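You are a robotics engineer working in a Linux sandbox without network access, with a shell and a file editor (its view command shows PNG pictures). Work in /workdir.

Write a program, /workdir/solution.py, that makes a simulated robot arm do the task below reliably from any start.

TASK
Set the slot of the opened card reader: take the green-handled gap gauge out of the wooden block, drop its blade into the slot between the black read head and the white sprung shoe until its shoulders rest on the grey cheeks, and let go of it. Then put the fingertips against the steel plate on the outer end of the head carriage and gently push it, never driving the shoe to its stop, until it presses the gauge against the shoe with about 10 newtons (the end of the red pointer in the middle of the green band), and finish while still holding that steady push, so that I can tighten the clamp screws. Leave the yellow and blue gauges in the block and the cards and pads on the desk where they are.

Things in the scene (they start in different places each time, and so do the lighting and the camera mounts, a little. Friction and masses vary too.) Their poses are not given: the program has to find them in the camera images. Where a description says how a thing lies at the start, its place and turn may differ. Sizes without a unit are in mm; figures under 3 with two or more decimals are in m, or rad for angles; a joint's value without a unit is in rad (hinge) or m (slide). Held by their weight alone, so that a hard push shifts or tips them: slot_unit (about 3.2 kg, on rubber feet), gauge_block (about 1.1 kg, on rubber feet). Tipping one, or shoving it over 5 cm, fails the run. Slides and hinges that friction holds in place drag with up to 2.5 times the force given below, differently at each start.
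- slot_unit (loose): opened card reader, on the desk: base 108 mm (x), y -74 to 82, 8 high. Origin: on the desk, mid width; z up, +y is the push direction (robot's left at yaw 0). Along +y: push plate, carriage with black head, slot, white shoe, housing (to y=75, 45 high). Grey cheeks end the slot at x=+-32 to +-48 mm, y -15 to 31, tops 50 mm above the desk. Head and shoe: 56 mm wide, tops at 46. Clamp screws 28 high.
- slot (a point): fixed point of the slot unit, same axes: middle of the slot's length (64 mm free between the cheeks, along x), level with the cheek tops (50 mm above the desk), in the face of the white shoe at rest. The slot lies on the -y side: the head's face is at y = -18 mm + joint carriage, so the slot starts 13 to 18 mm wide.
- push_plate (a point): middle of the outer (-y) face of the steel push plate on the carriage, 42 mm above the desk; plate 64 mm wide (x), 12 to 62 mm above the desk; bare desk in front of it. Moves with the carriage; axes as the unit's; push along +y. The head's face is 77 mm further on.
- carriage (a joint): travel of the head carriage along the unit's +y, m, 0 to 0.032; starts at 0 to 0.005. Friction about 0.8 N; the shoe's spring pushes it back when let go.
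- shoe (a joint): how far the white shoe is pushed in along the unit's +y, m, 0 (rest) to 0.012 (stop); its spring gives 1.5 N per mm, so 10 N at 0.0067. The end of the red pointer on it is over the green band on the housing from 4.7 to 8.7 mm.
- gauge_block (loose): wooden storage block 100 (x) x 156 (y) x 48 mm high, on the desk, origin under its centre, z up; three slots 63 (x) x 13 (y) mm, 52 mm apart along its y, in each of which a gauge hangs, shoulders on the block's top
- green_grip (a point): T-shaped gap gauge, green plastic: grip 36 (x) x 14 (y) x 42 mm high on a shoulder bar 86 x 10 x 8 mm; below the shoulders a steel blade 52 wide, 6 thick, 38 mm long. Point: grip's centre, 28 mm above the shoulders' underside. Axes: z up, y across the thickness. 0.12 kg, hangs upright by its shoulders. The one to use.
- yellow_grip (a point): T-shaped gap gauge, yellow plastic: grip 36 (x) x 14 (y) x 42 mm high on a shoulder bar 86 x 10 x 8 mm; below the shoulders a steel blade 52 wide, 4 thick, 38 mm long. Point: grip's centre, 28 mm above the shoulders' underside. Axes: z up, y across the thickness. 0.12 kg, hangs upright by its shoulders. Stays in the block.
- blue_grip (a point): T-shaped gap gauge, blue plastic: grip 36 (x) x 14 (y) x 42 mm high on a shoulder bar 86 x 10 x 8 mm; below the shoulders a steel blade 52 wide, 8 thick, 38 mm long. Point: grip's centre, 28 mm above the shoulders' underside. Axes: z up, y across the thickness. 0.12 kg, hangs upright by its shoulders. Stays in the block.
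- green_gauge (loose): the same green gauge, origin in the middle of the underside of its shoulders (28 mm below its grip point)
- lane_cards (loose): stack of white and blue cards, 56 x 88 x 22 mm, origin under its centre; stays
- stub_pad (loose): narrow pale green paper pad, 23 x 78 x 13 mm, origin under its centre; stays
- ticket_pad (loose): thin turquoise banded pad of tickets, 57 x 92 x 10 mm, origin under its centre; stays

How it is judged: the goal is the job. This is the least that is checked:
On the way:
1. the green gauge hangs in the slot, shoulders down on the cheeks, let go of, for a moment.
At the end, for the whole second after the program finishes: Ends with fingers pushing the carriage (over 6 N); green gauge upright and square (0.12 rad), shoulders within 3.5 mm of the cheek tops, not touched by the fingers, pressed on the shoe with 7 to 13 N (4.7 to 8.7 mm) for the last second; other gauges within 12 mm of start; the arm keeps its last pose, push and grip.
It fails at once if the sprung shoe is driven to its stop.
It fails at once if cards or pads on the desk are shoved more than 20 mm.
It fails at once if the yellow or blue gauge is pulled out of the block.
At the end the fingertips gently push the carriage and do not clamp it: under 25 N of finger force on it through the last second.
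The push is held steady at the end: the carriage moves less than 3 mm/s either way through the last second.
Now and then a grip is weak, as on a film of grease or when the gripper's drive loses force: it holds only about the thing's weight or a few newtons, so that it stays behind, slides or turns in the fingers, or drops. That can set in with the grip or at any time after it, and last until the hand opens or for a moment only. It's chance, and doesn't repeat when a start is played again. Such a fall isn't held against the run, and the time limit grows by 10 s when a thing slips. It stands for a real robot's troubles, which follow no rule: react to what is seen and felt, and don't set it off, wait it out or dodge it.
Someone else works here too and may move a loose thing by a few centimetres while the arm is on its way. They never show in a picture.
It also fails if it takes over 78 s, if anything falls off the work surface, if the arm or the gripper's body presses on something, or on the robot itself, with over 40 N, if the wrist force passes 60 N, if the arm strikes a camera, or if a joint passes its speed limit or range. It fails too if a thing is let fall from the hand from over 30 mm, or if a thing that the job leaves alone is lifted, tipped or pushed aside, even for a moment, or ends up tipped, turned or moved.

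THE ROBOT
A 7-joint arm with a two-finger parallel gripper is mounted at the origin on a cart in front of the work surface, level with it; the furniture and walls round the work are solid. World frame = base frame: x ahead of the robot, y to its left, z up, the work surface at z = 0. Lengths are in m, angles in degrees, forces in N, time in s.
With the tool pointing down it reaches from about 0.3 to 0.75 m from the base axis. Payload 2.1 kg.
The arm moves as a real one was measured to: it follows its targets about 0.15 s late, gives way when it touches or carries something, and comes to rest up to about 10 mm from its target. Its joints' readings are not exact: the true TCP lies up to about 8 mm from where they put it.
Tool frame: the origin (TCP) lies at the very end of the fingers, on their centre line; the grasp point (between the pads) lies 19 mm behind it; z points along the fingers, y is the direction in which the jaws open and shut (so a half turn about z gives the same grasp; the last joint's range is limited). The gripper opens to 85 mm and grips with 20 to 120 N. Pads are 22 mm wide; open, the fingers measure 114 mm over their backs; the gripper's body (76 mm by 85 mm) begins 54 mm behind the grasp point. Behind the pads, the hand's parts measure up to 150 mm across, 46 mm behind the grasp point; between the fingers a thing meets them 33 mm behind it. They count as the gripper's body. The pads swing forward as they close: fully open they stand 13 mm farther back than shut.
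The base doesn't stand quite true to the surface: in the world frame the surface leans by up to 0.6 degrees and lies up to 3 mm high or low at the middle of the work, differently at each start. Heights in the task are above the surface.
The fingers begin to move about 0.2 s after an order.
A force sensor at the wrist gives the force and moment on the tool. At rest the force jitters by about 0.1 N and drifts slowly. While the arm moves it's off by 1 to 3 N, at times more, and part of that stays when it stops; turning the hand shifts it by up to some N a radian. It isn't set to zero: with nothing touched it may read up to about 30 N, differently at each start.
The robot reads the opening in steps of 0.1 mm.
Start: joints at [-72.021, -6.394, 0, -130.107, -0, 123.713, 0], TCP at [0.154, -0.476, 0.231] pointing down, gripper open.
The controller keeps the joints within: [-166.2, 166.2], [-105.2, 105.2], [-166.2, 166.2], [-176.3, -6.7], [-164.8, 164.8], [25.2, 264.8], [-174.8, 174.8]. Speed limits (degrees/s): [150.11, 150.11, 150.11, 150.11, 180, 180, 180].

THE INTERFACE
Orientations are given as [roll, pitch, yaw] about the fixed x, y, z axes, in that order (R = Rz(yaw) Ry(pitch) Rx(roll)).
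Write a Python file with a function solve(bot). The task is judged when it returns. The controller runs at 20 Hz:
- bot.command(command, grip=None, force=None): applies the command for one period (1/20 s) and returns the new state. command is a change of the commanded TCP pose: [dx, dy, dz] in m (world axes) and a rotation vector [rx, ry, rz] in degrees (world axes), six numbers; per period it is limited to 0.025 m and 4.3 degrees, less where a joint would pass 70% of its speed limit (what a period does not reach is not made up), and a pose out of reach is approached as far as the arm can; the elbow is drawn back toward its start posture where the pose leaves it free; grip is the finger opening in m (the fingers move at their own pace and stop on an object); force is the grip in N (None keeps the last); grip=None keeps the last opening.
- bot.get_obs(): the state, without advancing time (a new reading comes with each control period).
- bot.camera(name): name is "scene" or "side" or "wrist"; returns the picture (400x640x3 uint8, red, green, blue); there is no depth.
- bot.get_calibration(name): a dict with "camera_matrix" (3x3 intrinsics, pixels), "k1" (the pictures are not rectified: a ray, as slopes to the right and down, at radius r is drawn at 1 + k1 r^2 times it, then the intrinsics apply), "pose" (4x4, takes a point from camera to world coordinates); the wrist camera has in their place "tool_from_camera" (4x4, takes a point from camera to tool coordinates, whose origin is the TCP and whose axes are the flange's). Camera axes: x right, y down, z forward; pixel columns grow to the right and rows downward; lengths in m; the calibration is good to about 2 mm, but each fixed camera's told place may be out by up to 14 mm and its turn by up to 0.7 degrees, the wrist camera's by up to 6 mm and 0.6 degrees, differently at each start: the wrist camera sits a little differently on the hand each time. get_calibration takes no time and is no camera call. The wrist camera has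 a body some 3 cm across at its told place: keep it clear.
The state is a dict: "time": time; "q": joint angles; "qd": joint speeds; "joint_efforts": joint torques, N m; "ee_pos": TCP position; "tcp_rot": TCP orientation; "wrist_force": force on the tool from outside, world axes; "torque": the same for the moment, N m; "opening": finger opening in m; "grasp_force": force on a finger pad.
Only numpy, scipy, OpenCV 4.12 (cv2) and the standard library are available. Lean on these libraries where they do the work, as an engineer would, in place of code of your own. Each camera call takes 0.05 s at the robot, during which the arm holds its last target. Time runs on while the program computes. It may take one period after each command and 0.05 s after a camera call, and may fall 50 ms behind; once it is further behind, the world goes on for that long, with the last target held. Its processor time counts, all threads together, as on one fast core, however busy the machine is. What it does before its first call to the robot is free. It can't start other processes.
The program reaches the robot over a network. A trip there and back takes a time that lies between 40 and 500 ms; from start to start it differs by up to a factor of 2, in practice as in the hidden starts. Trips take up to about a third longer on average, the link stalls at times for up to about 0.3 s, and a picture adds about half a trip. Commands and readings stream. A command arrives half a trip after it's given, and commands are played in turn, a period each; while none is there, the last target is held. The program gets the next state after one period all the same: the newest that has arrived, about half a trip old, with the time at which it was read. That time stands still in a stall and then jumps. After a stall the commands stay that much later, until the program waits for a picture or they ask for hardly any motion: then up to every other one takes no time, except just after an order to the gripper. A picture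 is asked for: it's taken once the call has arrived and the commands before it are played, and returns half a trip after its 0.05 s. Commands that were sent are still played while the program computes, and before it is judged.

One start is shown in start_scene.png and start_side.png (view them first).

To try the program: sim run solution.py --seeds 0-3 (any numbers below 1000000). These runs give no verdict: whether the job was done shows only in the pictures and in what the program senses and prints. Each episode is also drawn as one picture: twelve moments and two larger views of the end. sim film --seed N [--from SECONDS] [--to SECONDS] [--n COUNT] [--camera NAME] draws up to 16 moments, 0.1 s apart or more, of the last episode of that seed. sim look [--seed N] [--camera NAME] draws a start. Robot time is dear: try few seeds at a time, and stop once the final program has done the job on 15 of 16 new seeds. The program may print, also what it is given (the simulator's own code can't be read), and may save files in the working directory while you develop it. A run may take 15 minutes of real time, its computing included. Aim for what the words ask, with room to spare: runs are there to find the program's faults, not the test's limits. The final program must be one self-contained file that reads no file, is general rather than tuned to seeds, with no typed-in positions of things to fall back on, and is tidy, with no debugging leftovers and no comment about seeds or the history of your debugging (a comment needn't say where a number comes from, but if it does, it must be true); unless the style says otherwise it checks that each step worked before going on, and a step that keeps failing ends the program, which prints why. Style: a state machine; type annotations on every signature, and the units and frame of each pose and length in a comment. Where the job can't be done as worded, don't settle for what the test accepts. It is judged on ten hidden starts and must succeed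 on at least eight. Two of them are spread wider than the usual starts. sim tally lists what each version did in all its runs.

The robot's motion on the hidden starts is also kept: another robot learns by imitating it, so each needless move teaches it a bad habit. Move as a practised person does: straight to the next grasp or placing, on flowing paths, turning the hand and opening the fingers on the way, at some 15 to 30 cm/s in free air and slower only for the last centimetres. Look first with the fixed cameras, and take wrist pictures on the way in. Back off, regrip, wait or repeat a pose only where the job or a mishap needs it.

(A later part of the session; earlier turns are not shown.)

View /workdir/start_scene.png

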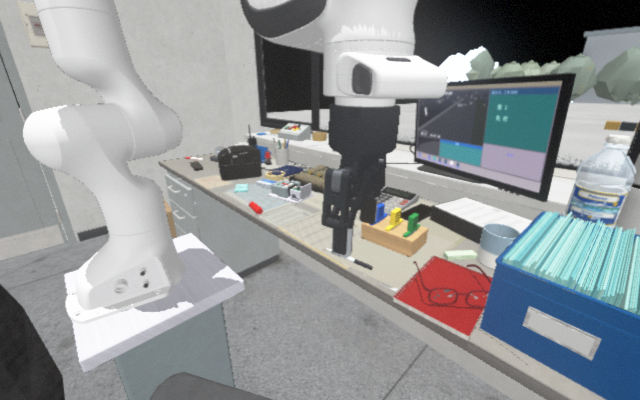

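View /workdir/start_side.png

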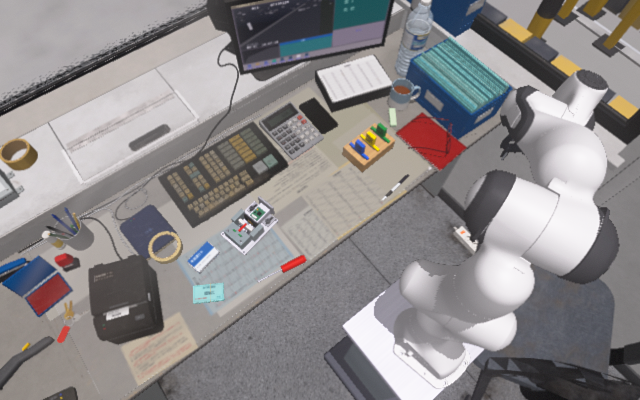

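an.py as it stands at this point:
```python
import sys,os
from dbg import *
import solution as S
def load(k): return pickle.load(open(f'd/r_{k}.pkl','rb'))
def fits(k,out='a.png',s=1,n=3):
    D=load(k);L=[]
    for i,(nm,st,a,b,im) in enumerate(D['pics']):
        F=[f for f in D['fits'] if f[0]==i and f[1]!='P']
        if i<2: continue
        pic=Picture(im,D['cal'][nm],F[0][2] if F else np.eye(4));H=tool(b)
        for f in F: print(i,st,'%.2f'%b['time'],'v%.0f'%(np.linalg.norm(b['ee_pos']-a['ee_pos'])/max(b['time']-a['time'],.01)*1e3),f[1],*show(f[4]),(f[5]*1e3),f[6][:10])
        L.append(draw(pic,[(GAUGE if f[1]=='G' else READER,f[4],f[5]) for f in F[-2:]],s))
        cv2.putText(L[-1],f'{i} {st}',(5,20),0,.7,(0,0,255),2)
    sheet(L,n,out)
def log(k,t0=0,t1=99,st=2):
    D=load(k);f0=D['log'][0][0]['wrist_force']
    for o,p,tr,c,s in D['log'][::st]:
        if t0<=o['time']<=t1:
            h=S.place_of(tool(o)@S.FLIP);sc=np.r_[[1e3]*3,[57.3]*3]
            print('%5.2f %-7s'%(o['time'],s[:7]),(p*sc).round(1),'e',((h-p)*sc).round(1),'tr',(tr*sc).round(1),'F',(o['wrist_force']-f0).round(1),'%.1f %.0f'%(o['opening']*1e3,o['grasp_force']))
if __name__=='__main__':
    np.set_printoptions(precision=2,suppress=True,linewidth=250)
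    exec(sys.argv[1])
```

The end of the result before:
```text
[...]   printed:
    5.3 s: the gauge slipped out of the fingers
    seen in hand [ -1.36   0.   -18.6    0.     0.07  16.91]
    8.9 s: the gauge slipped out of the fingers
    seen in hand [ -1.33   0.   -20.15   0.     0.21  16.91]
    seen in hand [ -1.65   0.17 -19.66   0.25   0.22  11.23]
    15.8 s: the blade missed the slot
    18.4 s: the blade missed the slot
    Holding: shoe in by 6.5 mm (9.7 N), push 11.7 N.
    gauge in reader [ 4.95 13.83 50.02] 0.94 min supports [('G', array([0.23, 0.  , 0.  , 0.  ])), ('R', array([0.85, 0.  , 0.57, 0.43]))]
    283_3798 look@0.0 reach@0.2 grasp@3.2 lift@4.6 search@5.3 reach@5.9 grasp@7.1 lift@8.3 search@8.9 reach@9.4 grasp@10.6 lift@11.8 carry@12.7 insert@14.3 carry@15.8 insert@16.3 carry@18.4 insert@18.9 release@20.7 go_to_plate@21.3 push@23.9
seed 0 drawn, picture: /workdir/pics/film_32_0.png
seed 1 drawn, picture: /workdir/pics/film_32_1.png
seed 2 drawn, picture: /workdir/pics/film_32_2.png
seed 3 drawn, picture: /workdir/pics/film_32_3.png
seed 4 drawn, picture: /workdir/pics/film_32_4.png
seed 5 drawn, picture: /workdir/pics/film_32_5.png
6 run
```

```bash
cd /workdir; python3 an.py "
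log('283_3798',4.3,5.5,1);log('283_3798',8.1,9.1,2);log('283_3798',14.3,16,2);fits('283_3798','a.png',1,4);fits('90_3989','b.png',1,4);fits('175_4021','c.png',1,4)" | cut -c1-190
```

View /workdir/a.png

View /workdir/b.png

View /workdir/c.png

```text
 4.33 grasp   [ 589.3 -180.7   72.3    0.     0.   -11.3] e [-0.1 -1.2 -1.3 -0.4  0.1  0.1] tr [ 5.4 -2.6 -3.2 -1.  -1.  -0.6] F [-0.3 -0.5  0.1] 32.1 0
 4.38 grasp   [ 589.3 -180.7   72.3    0.     0.   -11.3] e [ 0.2 -1.4 -2.7 -0.4  0.1  0.2] tr [ 5.4 -2.5 -3.  -1.  -1.  -0.6] F [-0.3 -0.8 -0. ] 32.1 0
 4.43 grasp   [ 589.3 -180.7   72.3    0.     0.   -11.3] e [ 0.4 -1.5 -3.4 -0.5  0.   0.2] tr [ 5.4 -2.3 -2.7 -0.9 -1.  -0.6] F [-0.3 -0.5 -0.1] 28.5 0
 4.48 grasp   [ 589.3 -180.7   72.3    0.     0.   -11.3] e [ 0.6 -1.7 -3.4 -0.5 -0.   0.2] tr [ 5.4 -2.2 -2.3 -0.9 -1.1 -0.6] F [-0.6 -0.5  0.3] 21.1 0
 4.53 grasp   [ 589.3 -180.7   72.3    0.     0.   -11.3] e [ 1.  -1.5 -3.4 -0.6 -0.1  0.2] tr [ 5.3 -2.  -2.  -0.8 -1.1 -0.7] F [-0.3  1.8 -1.7] 13.8 11
 4.58 grasp   [ 589.3 -180.7   72.3    0.     0.   -11.3] e [ 1.1 -1.3 -3.4 -0.6 -0.1  0.2] tr [ 5.2 -1.8 -1.6 -0.8 -1.1 -0.7] F [-0.5 -0.4 -1.1] 13.3 52
 4.63 lift    [ 589.3 -180.7   73.3    0.     0.   -11.3] e [ 1.1 -1.4 -4.5 -0.6 -0.1  0.2] tr [ 5.1 -1.7 -1.3 -0.7 -1.1 -0.7] F [-0.2 -0.5 -1.3] 13.3 52
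 4.68 lift    [ 589.3 -180.7   76.1    0.     0.   -11.3] e [ 0.9 -1.7 -7.4 -0.7 -0.   0.2] tr [ 4.9 -1.5 -1.2 -0.6 -1.1 -0.7] F [-0.5 -0.5 -0.9] 13.3 52
 4.73 lift    [ 589.3 -180.7   80.3    0.     0.   -11.3] e [  0.9  -1.8 -11.6  -0.7  -0.    0.2] tr [ 4.9 -1.4 -1.1 -0.6 -1.1 -0.8] F [-1.  -0.3  0.7] 13.3 53
 4.78 lift    [ 589.3 -180.7   85.6    0.     0.   -11.3] e [  0.9  -1.8 -17.   -0.7  -0.    0.1] tr [ 4.8 -1.2 -1.1 -0.5 -1.1 -0.8] F [-0.7 -0.5 -0.3] 13.7 26
 4.83 lift    [ 589.3 -180.7   91.7    0.     0.   -11.3] e [  1.   -1.8 -23.   -0.6  -0.1   0. ] tr [ 4.7 -1.1 -1.  -0.4 -1.1 -0.8] F [-0.8 -0.4 -0.5] 13.8 16
 4.88 lift    [ 589.3 -180.7   98.3    0.     0.   -11.3] e [  1.2  -1.8 -29.4  -0.6  -0.1  -0.1] tr [ 4.6 -0.9 -1.  -0.4 -1.1 -0.8] F [-1.  -0.2 -1.6] 13.8 15
 4.93 lift    [ 589.3 -180.7  105.     0.     0.   -11.3] e [  1.8  -1.9 -35.4  -0.5  -0.2  -0.2] tr [ 4.5 -0.8 -1.  -0.4 -1.1 -0.8] F [-1.1 -0.2 -2. ] 13.8 15
 4.98 lift    [ 589.3 -180.7  111.4    0.     0.   -11.3] e [  3.1  -2.2 -39.9  -0.5  -0.4  -0.3] tr [ 4.4 -0.7 -0.9 -0.3 -1.1 -0.8] F [-1.3 -0.2 -2.2] 13.8 14
 5.03 lift    [ 589.3 -180.7  117.3    0.     0.   -11.3] e [  5.1  -2.5 -42.3  -0.5  -0.7  -0.5] tr [ 4.1 -0.5 -0.8 -0.3 -1.1 -0.7] F [-0.7  0.3 -2.2] 13.8 12
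 5.08 lift    [ 589.2 -180.4  123.7    0.     0.   -11.3] e [  7.6  -3.4 -43.4  -0.4  -1.2  -0.6] tr [ 3.8 -0.3 -0.7 -0.2 -1.  -0.7] F [-0.6  0.9 -1.8] 13.8 10
 5.13 lift    [ 589.1 -179.6  131.3    0.     0.   -11.3] e [  9.7  -4.6 -44.4  -0.4  -1.7  -0.7] tr [ 3.2 -0.2 -0.7 -0.2 -1.  -0.7] F [ 0.4 -0.4 -1. ] 13.8 8
 5.18 lift    [ 589.  -178.3  139.4    0.     0.   -11.3] e [ 11.   -6.2 -45.   -0.5  -1.9  -0.8] tr [ 2.6 -0.1 -0.7 -0.1 -0.9 -0.6] F [ 0.2 -1.1 -0.6] 13.6 13
 5.23 lift    [ 588.8 -176.7  147.5    0.     0.   -11.3] e [ 11.4  -8.  -45.3  -0.5  -2.   -0.9] tr [ 1.9 -0.1 -0.6 -0.1 -0.7 -0.6] F [-0.2 -0.7 -0.8] 12.2 12
 5.28 lift    [ 588.6 -174.8  154.9    0.     0.   -11.3] e [ 11.2  -9.9 -44.9  -0.5  -2.1  -1. ] tr [ 1.2  0.  -0.6  0.  -0.6 -0.5] F [-0.2 -0.9  0. ] 4.1 0
 5.33 search  [ 588.4 -173.4  163.4    0.     0.   -10.7] e [ 10.7 -11.1 -45.6  -0.6  -2.   -1.6] tr [ 0.5  0.2 -0.6  0.1 -0.5 -0.5] F [-0.2 -0.3 -0.7] 0.1 0
 5.38 search  [ 588.3 -172.9  173.4    0.     0.    -9.1] e [  9.8 -11.1 -47.7  -0.6  -1.9  -3.2] tr [-0.   0.4 -0.6  0.1 -0.4 -0.5] F [-0.5 -0.4 -0.9] 0.0 0
 5.43 search  [ 588.3 -173.   183.8    0.     0.    -6.9] e [  8.8 -10.1 -50.2  -0.6  -1.8  -5.4] tr [-0.5  0.7 -0.6  0.2 -0.3 -0.5] F [-0.7 -1.2 -0.8] 0.0 0
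 5.48 search  [ 588.4 -173.4  193.8    0.     0.    -4.5] e [  7.8  -8.1 -52.2  -0.6  -1.7  -7.7] tr [-1.   1.  -0.6  0.2 -0.2 -0.5] F [-0.4 -0.8 -0.6] 0.0 0
 8.16 grasp   [ 591.2 -183.5   71.4    0.     0.   -12.6] e [ 0.7  0.8 -2.2  0.2 -0.1 -0.1] tr [ 5.5 -2.2 -0.9 -0.6 -1.1  0.7] F [-0.7 -0.5 -0.2] 31.5 0
 8.26 grasp   [ 591.2 -183.5   71.4    0.     0.   -12.6] e [ 1.2  0.5 -2.1  0.1 -0.2 -0.1] tr [ 5.2 -2.4 -0.3 -0.7 -1.1  0.8] F [-0.5 -0.4  0.1] 17.4 0
 8.36 lift    [ 591.2 -183.5   72.4    0.     0.   -12.6] e [ 1.6  0.7 -2.7  0.1 -0.2  0. ] tr [ 4.8 -2.5  0.1 -0.7 -1.   0.8] F [-0.5 -0.3 -1.2] 13.3 50
 8.46 lift    [ 591.2 -183.5   79.3    0.     0.   -12.6] e [ 1.5  0.5 -9.7  0.1 -0.2  0. ] tr [ 4.4 -2.7  0.3 -0.7 -0.9  0.8] F [-0.3 -0.  -1. ] 13.3 50
 8.56 lift    [ 591.2 -183.5   90.6    0.     0.   -12.6] e [  1.9   0.4 -20.7   0.   -0.3   0.1] tr [ 4.1 -2.8  0.3 -0.7 -0.9  0.8] F [-0.5  0.9 -1.8] 13.7 25
 8.66 lift    [ 591.2 -183.5  103.8    0.     0.   -12.6] e [  4.7  -0.2 -30.3  -0.   -0.7   0.1] tr [ 3.7 -2.8  0.4 -0.7 -0.8  0.7] F [-0.4  1.  -1.8] 13.8 9
 8.76 lift    [ 591.2 -183.5  116.4    0.     0.   -12.6] e [  9.4  -1.4 -32.5  -0.1  -1.5   0.2] tr [ 2.4 -2.7  0.6 -0.6 -0.7  0.7] F [ 0.9  0.7 -0.8] 13.8 6
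 8.86 lift    [ 591.1 -182.3  130.8    0.     0.   -12.6] e [ 10.7  -3.8 -32.1  -0.3  -1.8   0.1] tr [ 0.6 -2.5  0.7 -0.6 -0.4  0.7] F [-0.  -0.2 -0.5] 13.7 6
 8.96 search  [ 590.9 -180.1  149.     0.     0.   -12. ] e [  8.7  -7.7 -34.2  -0.4  -1.6  -0.5] tr [-0.9 -2.2  0.7 -0.4 -0.1  0.7] F [-0.5 -0.4  0.6] 0.9 0
 9.06 search  [ 590.9 -179.5  171.8    0.     0.    -8.6] e [  6.   -8.  -41.   -0.5  -1.3  -3.9] tr [-1.9 -1.7  0.7 -0.3  0.1  0.7] F [-0.9 -1.3 -0.2] 0.0 0
14.40 insert  [571.3  24.7 121.6  -0.2  -0.2  16.6] e [-2.3  0.7  4.   0.2 -0.   1.2] tr [ 4.1 -2.3  1.5 -0.8 -1.3  0.5] F [-0.1 -1.2 -1.7] 13.3 51
14.50 insert  [571.2  25.2 118.   -0.2  -0.2  16.6] e [-1.5 -1.   5.4  0.2 -0.1  1. ] tr [ 4.7 -2.5  1.7 -0.9 -1.3  0.2] F [-0.6 -1.2 -1.2] 13.3 51
14.60 insert  [571.1  25.7 114.9  -0.2  -0.2  16.5] e [-0.9 -2.5  7.9  0.1 -0.1  0.8] tr [ 5.1 -2.3  1.8 -0.9 -1.3 -0. ] F [-0.6 -1.5 -1. ] 13.3 51
14.70 insert  [571.1  25.9 111.5  -0.2  -0.2  16.5] e [-0.7 -2.1  9.5  0.1 -0.1  0.5] tr [ 5.4 -1.8  1.4 -0.9 -1.3 -0.2] F [-0.6 -1.1 -0.8] 13.3 51
14.80 insert  [571.1  25.9 108.1  -0.2  -0.2  16.5] e [-0.6 -0.5  9.7  0.  -0.   0.3] tr [ 5.6 -1.5  0.8 -1.  -1.3 -0.3] F [-0.7 -1.5 -0.9] 13.8 18
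14.90 insert  [571.1  25.9 104.9  -0.2  -0.2  16.5] e [-0.1  0.8  8.8  0.  -0.   0.2] tr [ 5.7 -1.5  0.2 -1.  -1.3 -0.4] F [-0.6 -1.2 -0.2] 27.8 0
15.00 insert  [571.1  25.9 101.5  -0.2  -0.2  16.5] e [ 0.3  0.8  8.3 -0.  -0.   0.1] tr [ 5.7 -1.7 -0.2 -1.  -1.3 -0.5] F [-0.2 -0.7  0.2] 30.1 0
15.10 insert  [571.1  25.9  97.   -0.2  -0.2  16.5] e [ 0.5  0.   8.9 -0.   0.   0. ] tr [ 5.6 -1.9 -0.5 -1.  -1.3 -0.5] F [-0.5 -0.6  0. ] 29.4 0
15.20 insert  [571.1  25.9  90.6  -0.2  -0.2  16.5] e [ 0.5 -0.8 11.5 -0.   0.  -0.1] tr [ 5.5 -1.8 -0.6 -1.  -1.3 -0.5] F [-1.2 -1.   0.5] 15.4 0
15.30 insert  [572.3  25.  102.7  -0.3  -0.3  16.4] e [ 0.3 -0.  -0.8 -0.  -0.1  0. ] tr [ 5.4 -1.7 -0.6 -1.  -1.3 -0.5] F [-3.  -1.3  9.9] 11.3 49
15.40 insert  [572.1  25.2 108.3  -0.3  -0.3  16.4] e [ 0.8 -0.1 -6.3 -0.1 -0.1  0. ] tr [ 5.4 -1.7 -0.6 -0.9 -1.3 -0.5] F [-2.9 -1.2  8.7] 11.3 49
15.50 insert  [571.7  25.4 116.7  -0.3  -0.3  16.5] e [  1.7  -0.6 -14.3  -0.2  -0.2  -0. ] tr [ 5.2 -1.8 -0.6 -0.9 -1.2 -0.5] F [-0.9 -1.  -0.9] 11.3 48
15.60 insert  [571.4  25.7 125.1  -0.3  -0.3  16.5] e [  3.5  -1.1 -21.4  -0.3  -0.4  -0. ] tr [ 4.9 -1.7 -0.5 -0.9 -1.2 -0.5] F [-0.9 -0.9 -2.3] 11.3 48
15.70 insert  [571.1  25.9 130.6  -0.2  -0.2  16.5] e [  7.3  -1.3 -21.9  -0.5  -1.   -0.1] tr [ 4.  -1.6  0.1 -0.8 -1.  -0.5] F [-1.4 -1.6 -2.6] 11.3 48
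15.97 carry   [571.9  26.2 133.3  -0.3   0.7  16.6] e [ 4.9 -2.1 -3.5 -0.8 -2.  -0.1] tr [ 2.  -1.3  2.1 -0.7 -0.9 -0.5] F [-1.4 -1.2 -0.6] 11.2 49
2 reach 2.48 v137 G [ 589.11 -182.4    48.92] [ -0.42  -0.04 -11.66] [0. 0.] [0.94 0.   0.   0.  ]
3 reach 3.18 v153 G [ 589.28 -180.78   50.34] [ -0.13  -0.04 -11.31] [0. 0.] [0.98 0.   0.   0.  ]
5 search 5.93 v91 G [ 591.13 -185.08   45.72] [ -0.21  -0.06 -12.87] [0. 0.] [0.88 0.   0.   0.  ]
5 search 5.93 v91 R [573.09  24.43  -3.05] [ 0.22 -0.85 16.6 ] [0.98 0.  ] [0.85 1.   1.   0.79]
6 reach 6.35 v90 G [ 590.76 -185.24   45.5 ] [ -0.08  -0.04 -12.93] [0. 0.] [0.95 0.   0.   0.  ]
7 reach 7.06 v121 G [ 591.22 -183.62   49.37] [ -0.31  -0.11 -12.56] [0. 0.] [0.98 0.   0.   0.  ]
8 search 9.43 v204 G [ 591.93 -184.75   45.12] [ -0.29  -0.08 -12.71] [0. 0.] [0.98 0.   0.   0.  ]
8 search 9.43 v204 R [572.25  24.61  -1.45] [ 0.24 -0.66 16.67] [1.1 0. ] [0.85 0.62 1.   0.81]
9 reach 9.84 v96 G [ 592.01 -185.64   43.63] [ -0.16  -0.08 -12.79] [0. 0.] [0.97 0.   0.   0.  ]
10 reach 10.55 v121 G [ 591.79 -183.79   48.92] [ -0.23  -0.07 -12.47] [0. 0.] [1. 0. 0. 0.]
11 lift 12.72 v151 G [ 597.23 -182.03  133.95] [ -0.05  -1.35 -12.43] [0. 0.] [1. 0. 0. 0.]
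11 lift 12.72 v151 G [ 597.21 -182.    133.87] [  0.    -1.19 -12.4 ] [0. 0.] [1. 0. 0. 0.]
12 carry 13.58 v209 G [574.    -8.71 147.13] [ 1.33  1.5  11.32] [0. 0.] [0.97 0.   0.   0.  ]
12 carry 13.58 v209 G [573.99  -8.71 147.22] [ 1.3   1.38 11.29] [0. 0.] [0.97 0.   0.   0.  ]
12 carry 13.58 v209 R [570.89  22.67   0.83] [-0.08 -0.42 16.67] [0.97 0.  ] [0.98 1.   1.   0.91]
13 carry 14.30 v98 G [565.49  23.57 119.3 ] [ 0.32  0.05 18.21] [0. 0.] [0.98 0.   0.   0.  ]
13 carry 14.30 v98 G [565.46  23.6  119.32] [ 0.33  0.02 18.24] [0. 0.] [0.97 0.   0.   0.  ]
13 carry 14.30 v98 R [570.72  24.49   1.53] [ 0.18 -0.83 16.74] [1.01 0.  ] [0.97 1.   1.   0.87]
14 carry 15.87 v84 G [578.38  24.16  94.82] [-0.78 -0.24 16.55] [0. 0.] [0.23 0.   0.   0.  ]
14 carry 15.87 v84 G [575.41  24.96  73.51] [  0.3  -10.28  15.37] [0. 0.] [0.72 0.   0.   0.  ]
14 carry 15.87 v84 R [570.22  25.85   2.46] [ 0.2  -0.78 16.83] [1.12 0.  ] [0.85 1.   1.   0.86]
15 carry 16.28 v116 G [568.7   28.03  96.15] [ 0.61 -4.31 15.26] [0. 0.] [0.86 0.   0.   0.  ]
15 carry 16.28 v116 G [568.01  28.38 101.02] [ 0.3  -7.63 15.69] [0. 0.] [0.74 0.   0.   0.  ]
15 carry 16.28 v116 R [571.69  25.18   3.54] [-0.18 -0.82 16.82] [1.21 0.  ] [0.98 1.   1.   0.87]
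16 carry 18.55 v66 G [572.03  27.21 101.86] [-0.59  3.43 16.11] [0. 0.] [0.8 0.  0.  0. ]
16 carry 18.55 v66 G [572.27  25.68  85.  ] [-0.4  9.1 16.3] [0. 0.] [0.75 0.   0.   0.  ]
16 carry 18.55 v66 R [570.47  23.95   2.32] [-0.01 -1.12 16.8 ] [1.5 0. ] [0.98 1.   1.   0.94]
17 carry 18.87 v25 G [568.5   25.38 104.26] [-0.61  6.7  15.46] [0. 0.] [0.92 0.   0.   0.  ]
17 carry 18.87 v25 G [568.64  25.81 107.56] [-0.56  3.77 15.76] [0. 0.] [0.72 0.   0.   0.  ]
17 carry 18.87 v25 R [571.01  23.11   2.34] [-0.26 -1.29 16.76] [1.59 0.  ] [0.98 1.   1.   0.92]
18 release 21.33 v27 G [575.51  23.36  53.88] [-0.39 -0.13 16.7 ] [0. 0.] [0.82 0.   0.   0.  ]
18 release 21.33 v27 R [571.16  25.27   3.13] [-0.15 -1.09 16.75] [1.36 0.  ] [0.87 1.   0.94 0.93]
19 go_to_plate 23.04 v72 R [568.91  24.69   1.9 ] [-0.27 -0.01 17.26] [1.36 0.  ] [1.   0.   0.57 0.64]
19 go_to_plate 23.04 v72 R [568.93  24.71   1.29] [-0.39  0.02 17.18] [1.26 0.  ] [1.   0.   0.59 0.66]
20 push 27.46 v0 R [569.62  24.99   1.57] [-0.37  0.12 17.01] [19.71  0.  ] [1.   0.   1.   0.43]
20 push 27.46 v0 R [569.42  26.32   1.8 ] [-0.24 -0.16 16.99] [18.49  0.  ] [1.   0.   1.   0.79]
2 reach 2.27 v145 G [ 535.32 -249.13   48.19] [-0.99 -0.07  7.78] [0. 0.] [1. 0. 0. 0.]
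3 reach 3.02 v151 G [ 536.55 -247.09   51.53] [-1.09  0.    7.93] [0. 0.] [0.98 0.   0.   0.  ]
4 lift 5.33 v144 G [ 540.76 -249.86  130.19] [-1.29 -1.3   7.13] [0. 0.] [0.98 0.   0.   0.  ]
4 lift 5.33 v144 G [ 540.7  -249.88  129.73] [-1.04 -0.51  7.04] [0. 0.] [0.98 0.   0.   0.  ]
5 search 6.58 v169 G [493.79   1.55  50.  ] [0. 0. 0.] [0. 0.] [0. 0. 0. 0.]
5 search 6.58 v169 G [485.72  -7.03  50.55] [ 0.85 -4.24  2.88] [0. 0.] [0.21 0.   0.   0.  ]
5 search 6.58 v169 R [486.45  16.95   1.21] [-0.99 -1.18  2.53] [4.53 0.  ] [0.87 1.   1.   0.73]
6 search 7.32 v199 G [ 537.85 -238.45   53.82] [83.06 -1.1  10.42] [0. 0.] [0.98 0.   0.   0.  ]
6 search 7.32 v199 R [483.15  23.08  -5.25] [-0.4  -1.13  2.72] [4.65 0.  ] [0.82 1.   1.   0.78]
7 reach 9.08 v107 G [ 535.28 -238.76   51.78] [85.16  0.91 10.86] [0. 0.] [0.8 0.  0.  0. ]
8 reach 9.78 v125 G [ 536.31 -238.28   55.96] [85.91  0.18 10.46] [0. 0.] [0.74 0.   0.   0.  ]
9 reach 10.63 v152 G [ 536.56 -236.27   51.97] [83.77  0.66  9.71] [0. 0.] [0.78 0.   0.   0.  ]
10 reach 11.39 v148 G [ 537.01 -237.39   52.97] [82.62  0.96  9.86] [0. 0.] [0.8 0.  0.  0. ]
11 lift 13.89 v127 G [ 536.64 -231.55  153.06] [86.2  -0.05 10.18] [0. 0.] [0.71 0.   0.   0.  ]
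11 lift 13.89 v127 G [ 536.62 -231.56  153.13] [87.08 -0.08 10.16] [0. 0.] [0.78 0.   0.   0.  ]
12 carry 15.59 v101 G [475.56   4.89 146.62] [1.38 1.86 3.54] [0. 0.] [0.71 0.   0.   0.  ]
12 carry 15.59 v101 G [475.56   5.05 146.67] [2.25 1.83 3.59] [0. 0.] [0.77 0.   0.   0.  ]
12 carry 15.59 v101 R [481.8   19.3   -4.21] [ 0.15 -0.19  0.89] [3.22 0.  ] [0.36 0.   0.46 0.22]
13 search 17.49 v22 G [469.01  14.61 192.7 ] [43.62 -1.85 81.35] [0. 0.] [0.71 0.   0.   0.  ]
13 search 17.49 v22 G [469.02  14.61 192.68] [43.13 -1.86 81.36] [0. 0.] [0.77 0.   0.   0.  ]
13 search 17.49 v22 R [484.85  21.43  -0.13] [-0.54 -0.4   2.56] [4.19 0.  ] [0.88 1.   0.95 0.78]
14 carry 17.64 v28 G [470.33  14.34 191.14] [46.46 -1.17 85.48] [0. 0.] [0.71 0.   0.   0.  ]
14 carry 17.64 v28 G [470.36  14.35 191.1 ] [46.01 -1.11 85.45] [0. 0.] [0.77 0.   0.   0.  ]
14 carry 17.64 v28 R [486.81  20.98  -1.51] [-0.5  -0.56  2.24] [4.2 0. ] [0.93 1.   1.   0.81]
15 carry 19.55 v111 G [492.64  25.12 110.59] [2.88 2.8  9.52] [0. 0.] [0.7 0.  0.  0. ]
15 carry 19.55 v111 G [492.04  15.55 107.62] [-1.94  2.71  9.72] [0. 0.] [0.6 0.  0.  0. ]
15 carry 19.55 v111 R [487.44  23.94   1.61] [ 0.33 -2.09  3.22] [4.08 0.  ] [0.83 0.92 1.   0.62]
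16 carry 21.40 v81 G [487.59  27.26 101.17] [ 0.63 -1.48  3.1 ] [0. 0.] [0.65 0.   0.   0.  ]
16 carry 21.40 v81 G [486.99  17.8   98.44] [-4.3  -1.61  3.49] [0. 0.] [0.71 0.   0.   0.  ]
16 carry 21.40 v81 R [487.32  24.75  -0.37] [ 0.42 -1.87  2.93] [3.44 0.  ] [0.41 0.92 1.   0.56]
17 carry 21.76 v30 G [487.97  22.31 108.83] [-2.57 -1.45  3.98] [0. 0.] [0.73 0.   0.   0.  ]
17 carry 21.76 v30 G [487.93  22.2  108.81] [-3.01 -1.46  4.06] [0. 0.] [0.73 0.   0.   0.  ]
17 carry 21.76 v30 R [486.78  25.9    0.18] [ 1.07 -1.62  2.66] [3.58 0.  ] [0.9  0.92 1.   0.57]
18 carry 23.42 v78 G [491.7   34.66  94.8 ] [-0.31 -0.49  3.46] [0. 0.] [0.77 0.   0.   0.  ]
18 carry 23.42 v78 G [491.71  34.83  94.83] [ 0.79 -0.49  3.45] [0. 0.] [0.77 0.   0.   0.  ]
18 carry 23.42 v78 R [486.02  23.55   1.65] [-0.98 -1.49  2.86] [2.82 0.  ] [0.5  1.   0.4  0.69]
19 carry 23.72 v33 G [491.24  33.8  108.56] [ 1.2  -0.91  3.53] [0. 0.] [0.76 0.   0.   0.  ]
19 carry 23.72 v33 G [491.27  33.73 108.54] [ 0.79 -0.89  3.51] [0. 0.] [0.76 0.   0.   0.  ]
19 carry 23.72 v33 R [486.26  23.09  -0.24] [-0.37 -1.55  2.89] [3.53 0.  ] [0.54 1.   0.78 0.66]
20 carry 25.32 v98 G [490.75  25.82  95.29] [ 0.53 -1.02  3.17] [0. 0.] [0.78 0.   0.   0.  ]
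20 carry 25.32 v98 G [490.79  25.77  95.27] [ 0.52 -1.05  3.25] [0. 0.] [0.75 0.   0.   0.  ]
20 carry 25.32 v98 R [486.22  23.77   1.17] [-0.76 -1.53  2.7 ] [2.13 0.  ] [0.62 1.   0.7  0.72]
21 carry 25.62 v26 G [489.6   26.33 110.29] [ 1.85 -1.15  3.68] [0. 0.] [0.79 0.   0.   0.  ]
21 carry 25.62 v26 G [489.67  25.97 110.21] [ 0.22 -1.12  3.66] [0. 0.] [0.75 0.   0.   0.  ]
21 carry 25.62 v26 R [486.27  24.95  -0.37] [ 0.17 -1.48  2.82] [2.99 0.  ] [0.7  0.92 0.78 0.67]
2 reach 2.39 v137 G [ 619.18 -378.16   54.83] [-1.28  0.01  0.55] [0. 0.] [0.99 0.   0.   0.  ]
3 reach 3.15 v144 G [ 620.39 -376.12   57.05] [-1.11  0.06  1.13] [0. 0.] [0.97 0.   0.   0.  ]
5 lift 5.96 v60 G [ 626.51 -372.19  147.04] [-0.71 -1.    1.12] [0. 0.] [0.98 0.   0.   0.  ]
5 lift 5.96 v60 G [ 626.51 -372.14  147.15] [-0.72 -1.2   1.22] [0. 0.] [0.98 0.   0.   0.  ]
6 search 8.57 v170 G [503.35  92.77  11.59] [  86.08   -0.   -159.44] [0. 0.] [0.96 0.   0.   0.  ]
6 search 8.57 v170 R [526.96 229.19   4.67] [ -0.49  -0.75 -17.14] [2.73 0.  ] [0.84 1.   0.85 0.82]
7 reach 10.79 v67 G [505.04 101.93  11.79] [  84.18    1.04 -159.15] [0. 0.] [0.96 0.   0.   0.  ]
8 reach 11.51 v91 G [505.82 103.67  15.59] [  85.      1.35 -159.  ] [0. 0.] [1. 0. 0. 0.]
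9 reach 12.22 v142 G [504.1  100.35  12.37] [  84.16    0.84 -159.15] [0. 0.] [0.89 0.   0.   0.  ]
10 reach 12.93 v119 G [506.7  104.47  16.82] [  84.24    2.06 -158.78] [0. 0.] [1. 0. 0. 0.]
11 reach 13.65 v143 G [505.98 101.    11.94] [  84.96    1.53 -158.91] [0. 0.] [0.89 0.   0.   0.  ]
12 reach 14.41 v117 G [505.57 104.51  15.69] [  84.22    1.62 -158.86] [0. 0.] [1. 0. 0. 0.]
13 reach 15.12 v145 G [504.99 100.23  11.68] [  84.24    1.65 -159.11] [0. 0.] [0.89 0.   0.   0.  ]
14 reach 15.88 v116 G [505.85 104.76  15.32] [  84.23    1.52 -158.78] [0. 0.] [1. 0. 0. 0.]
```

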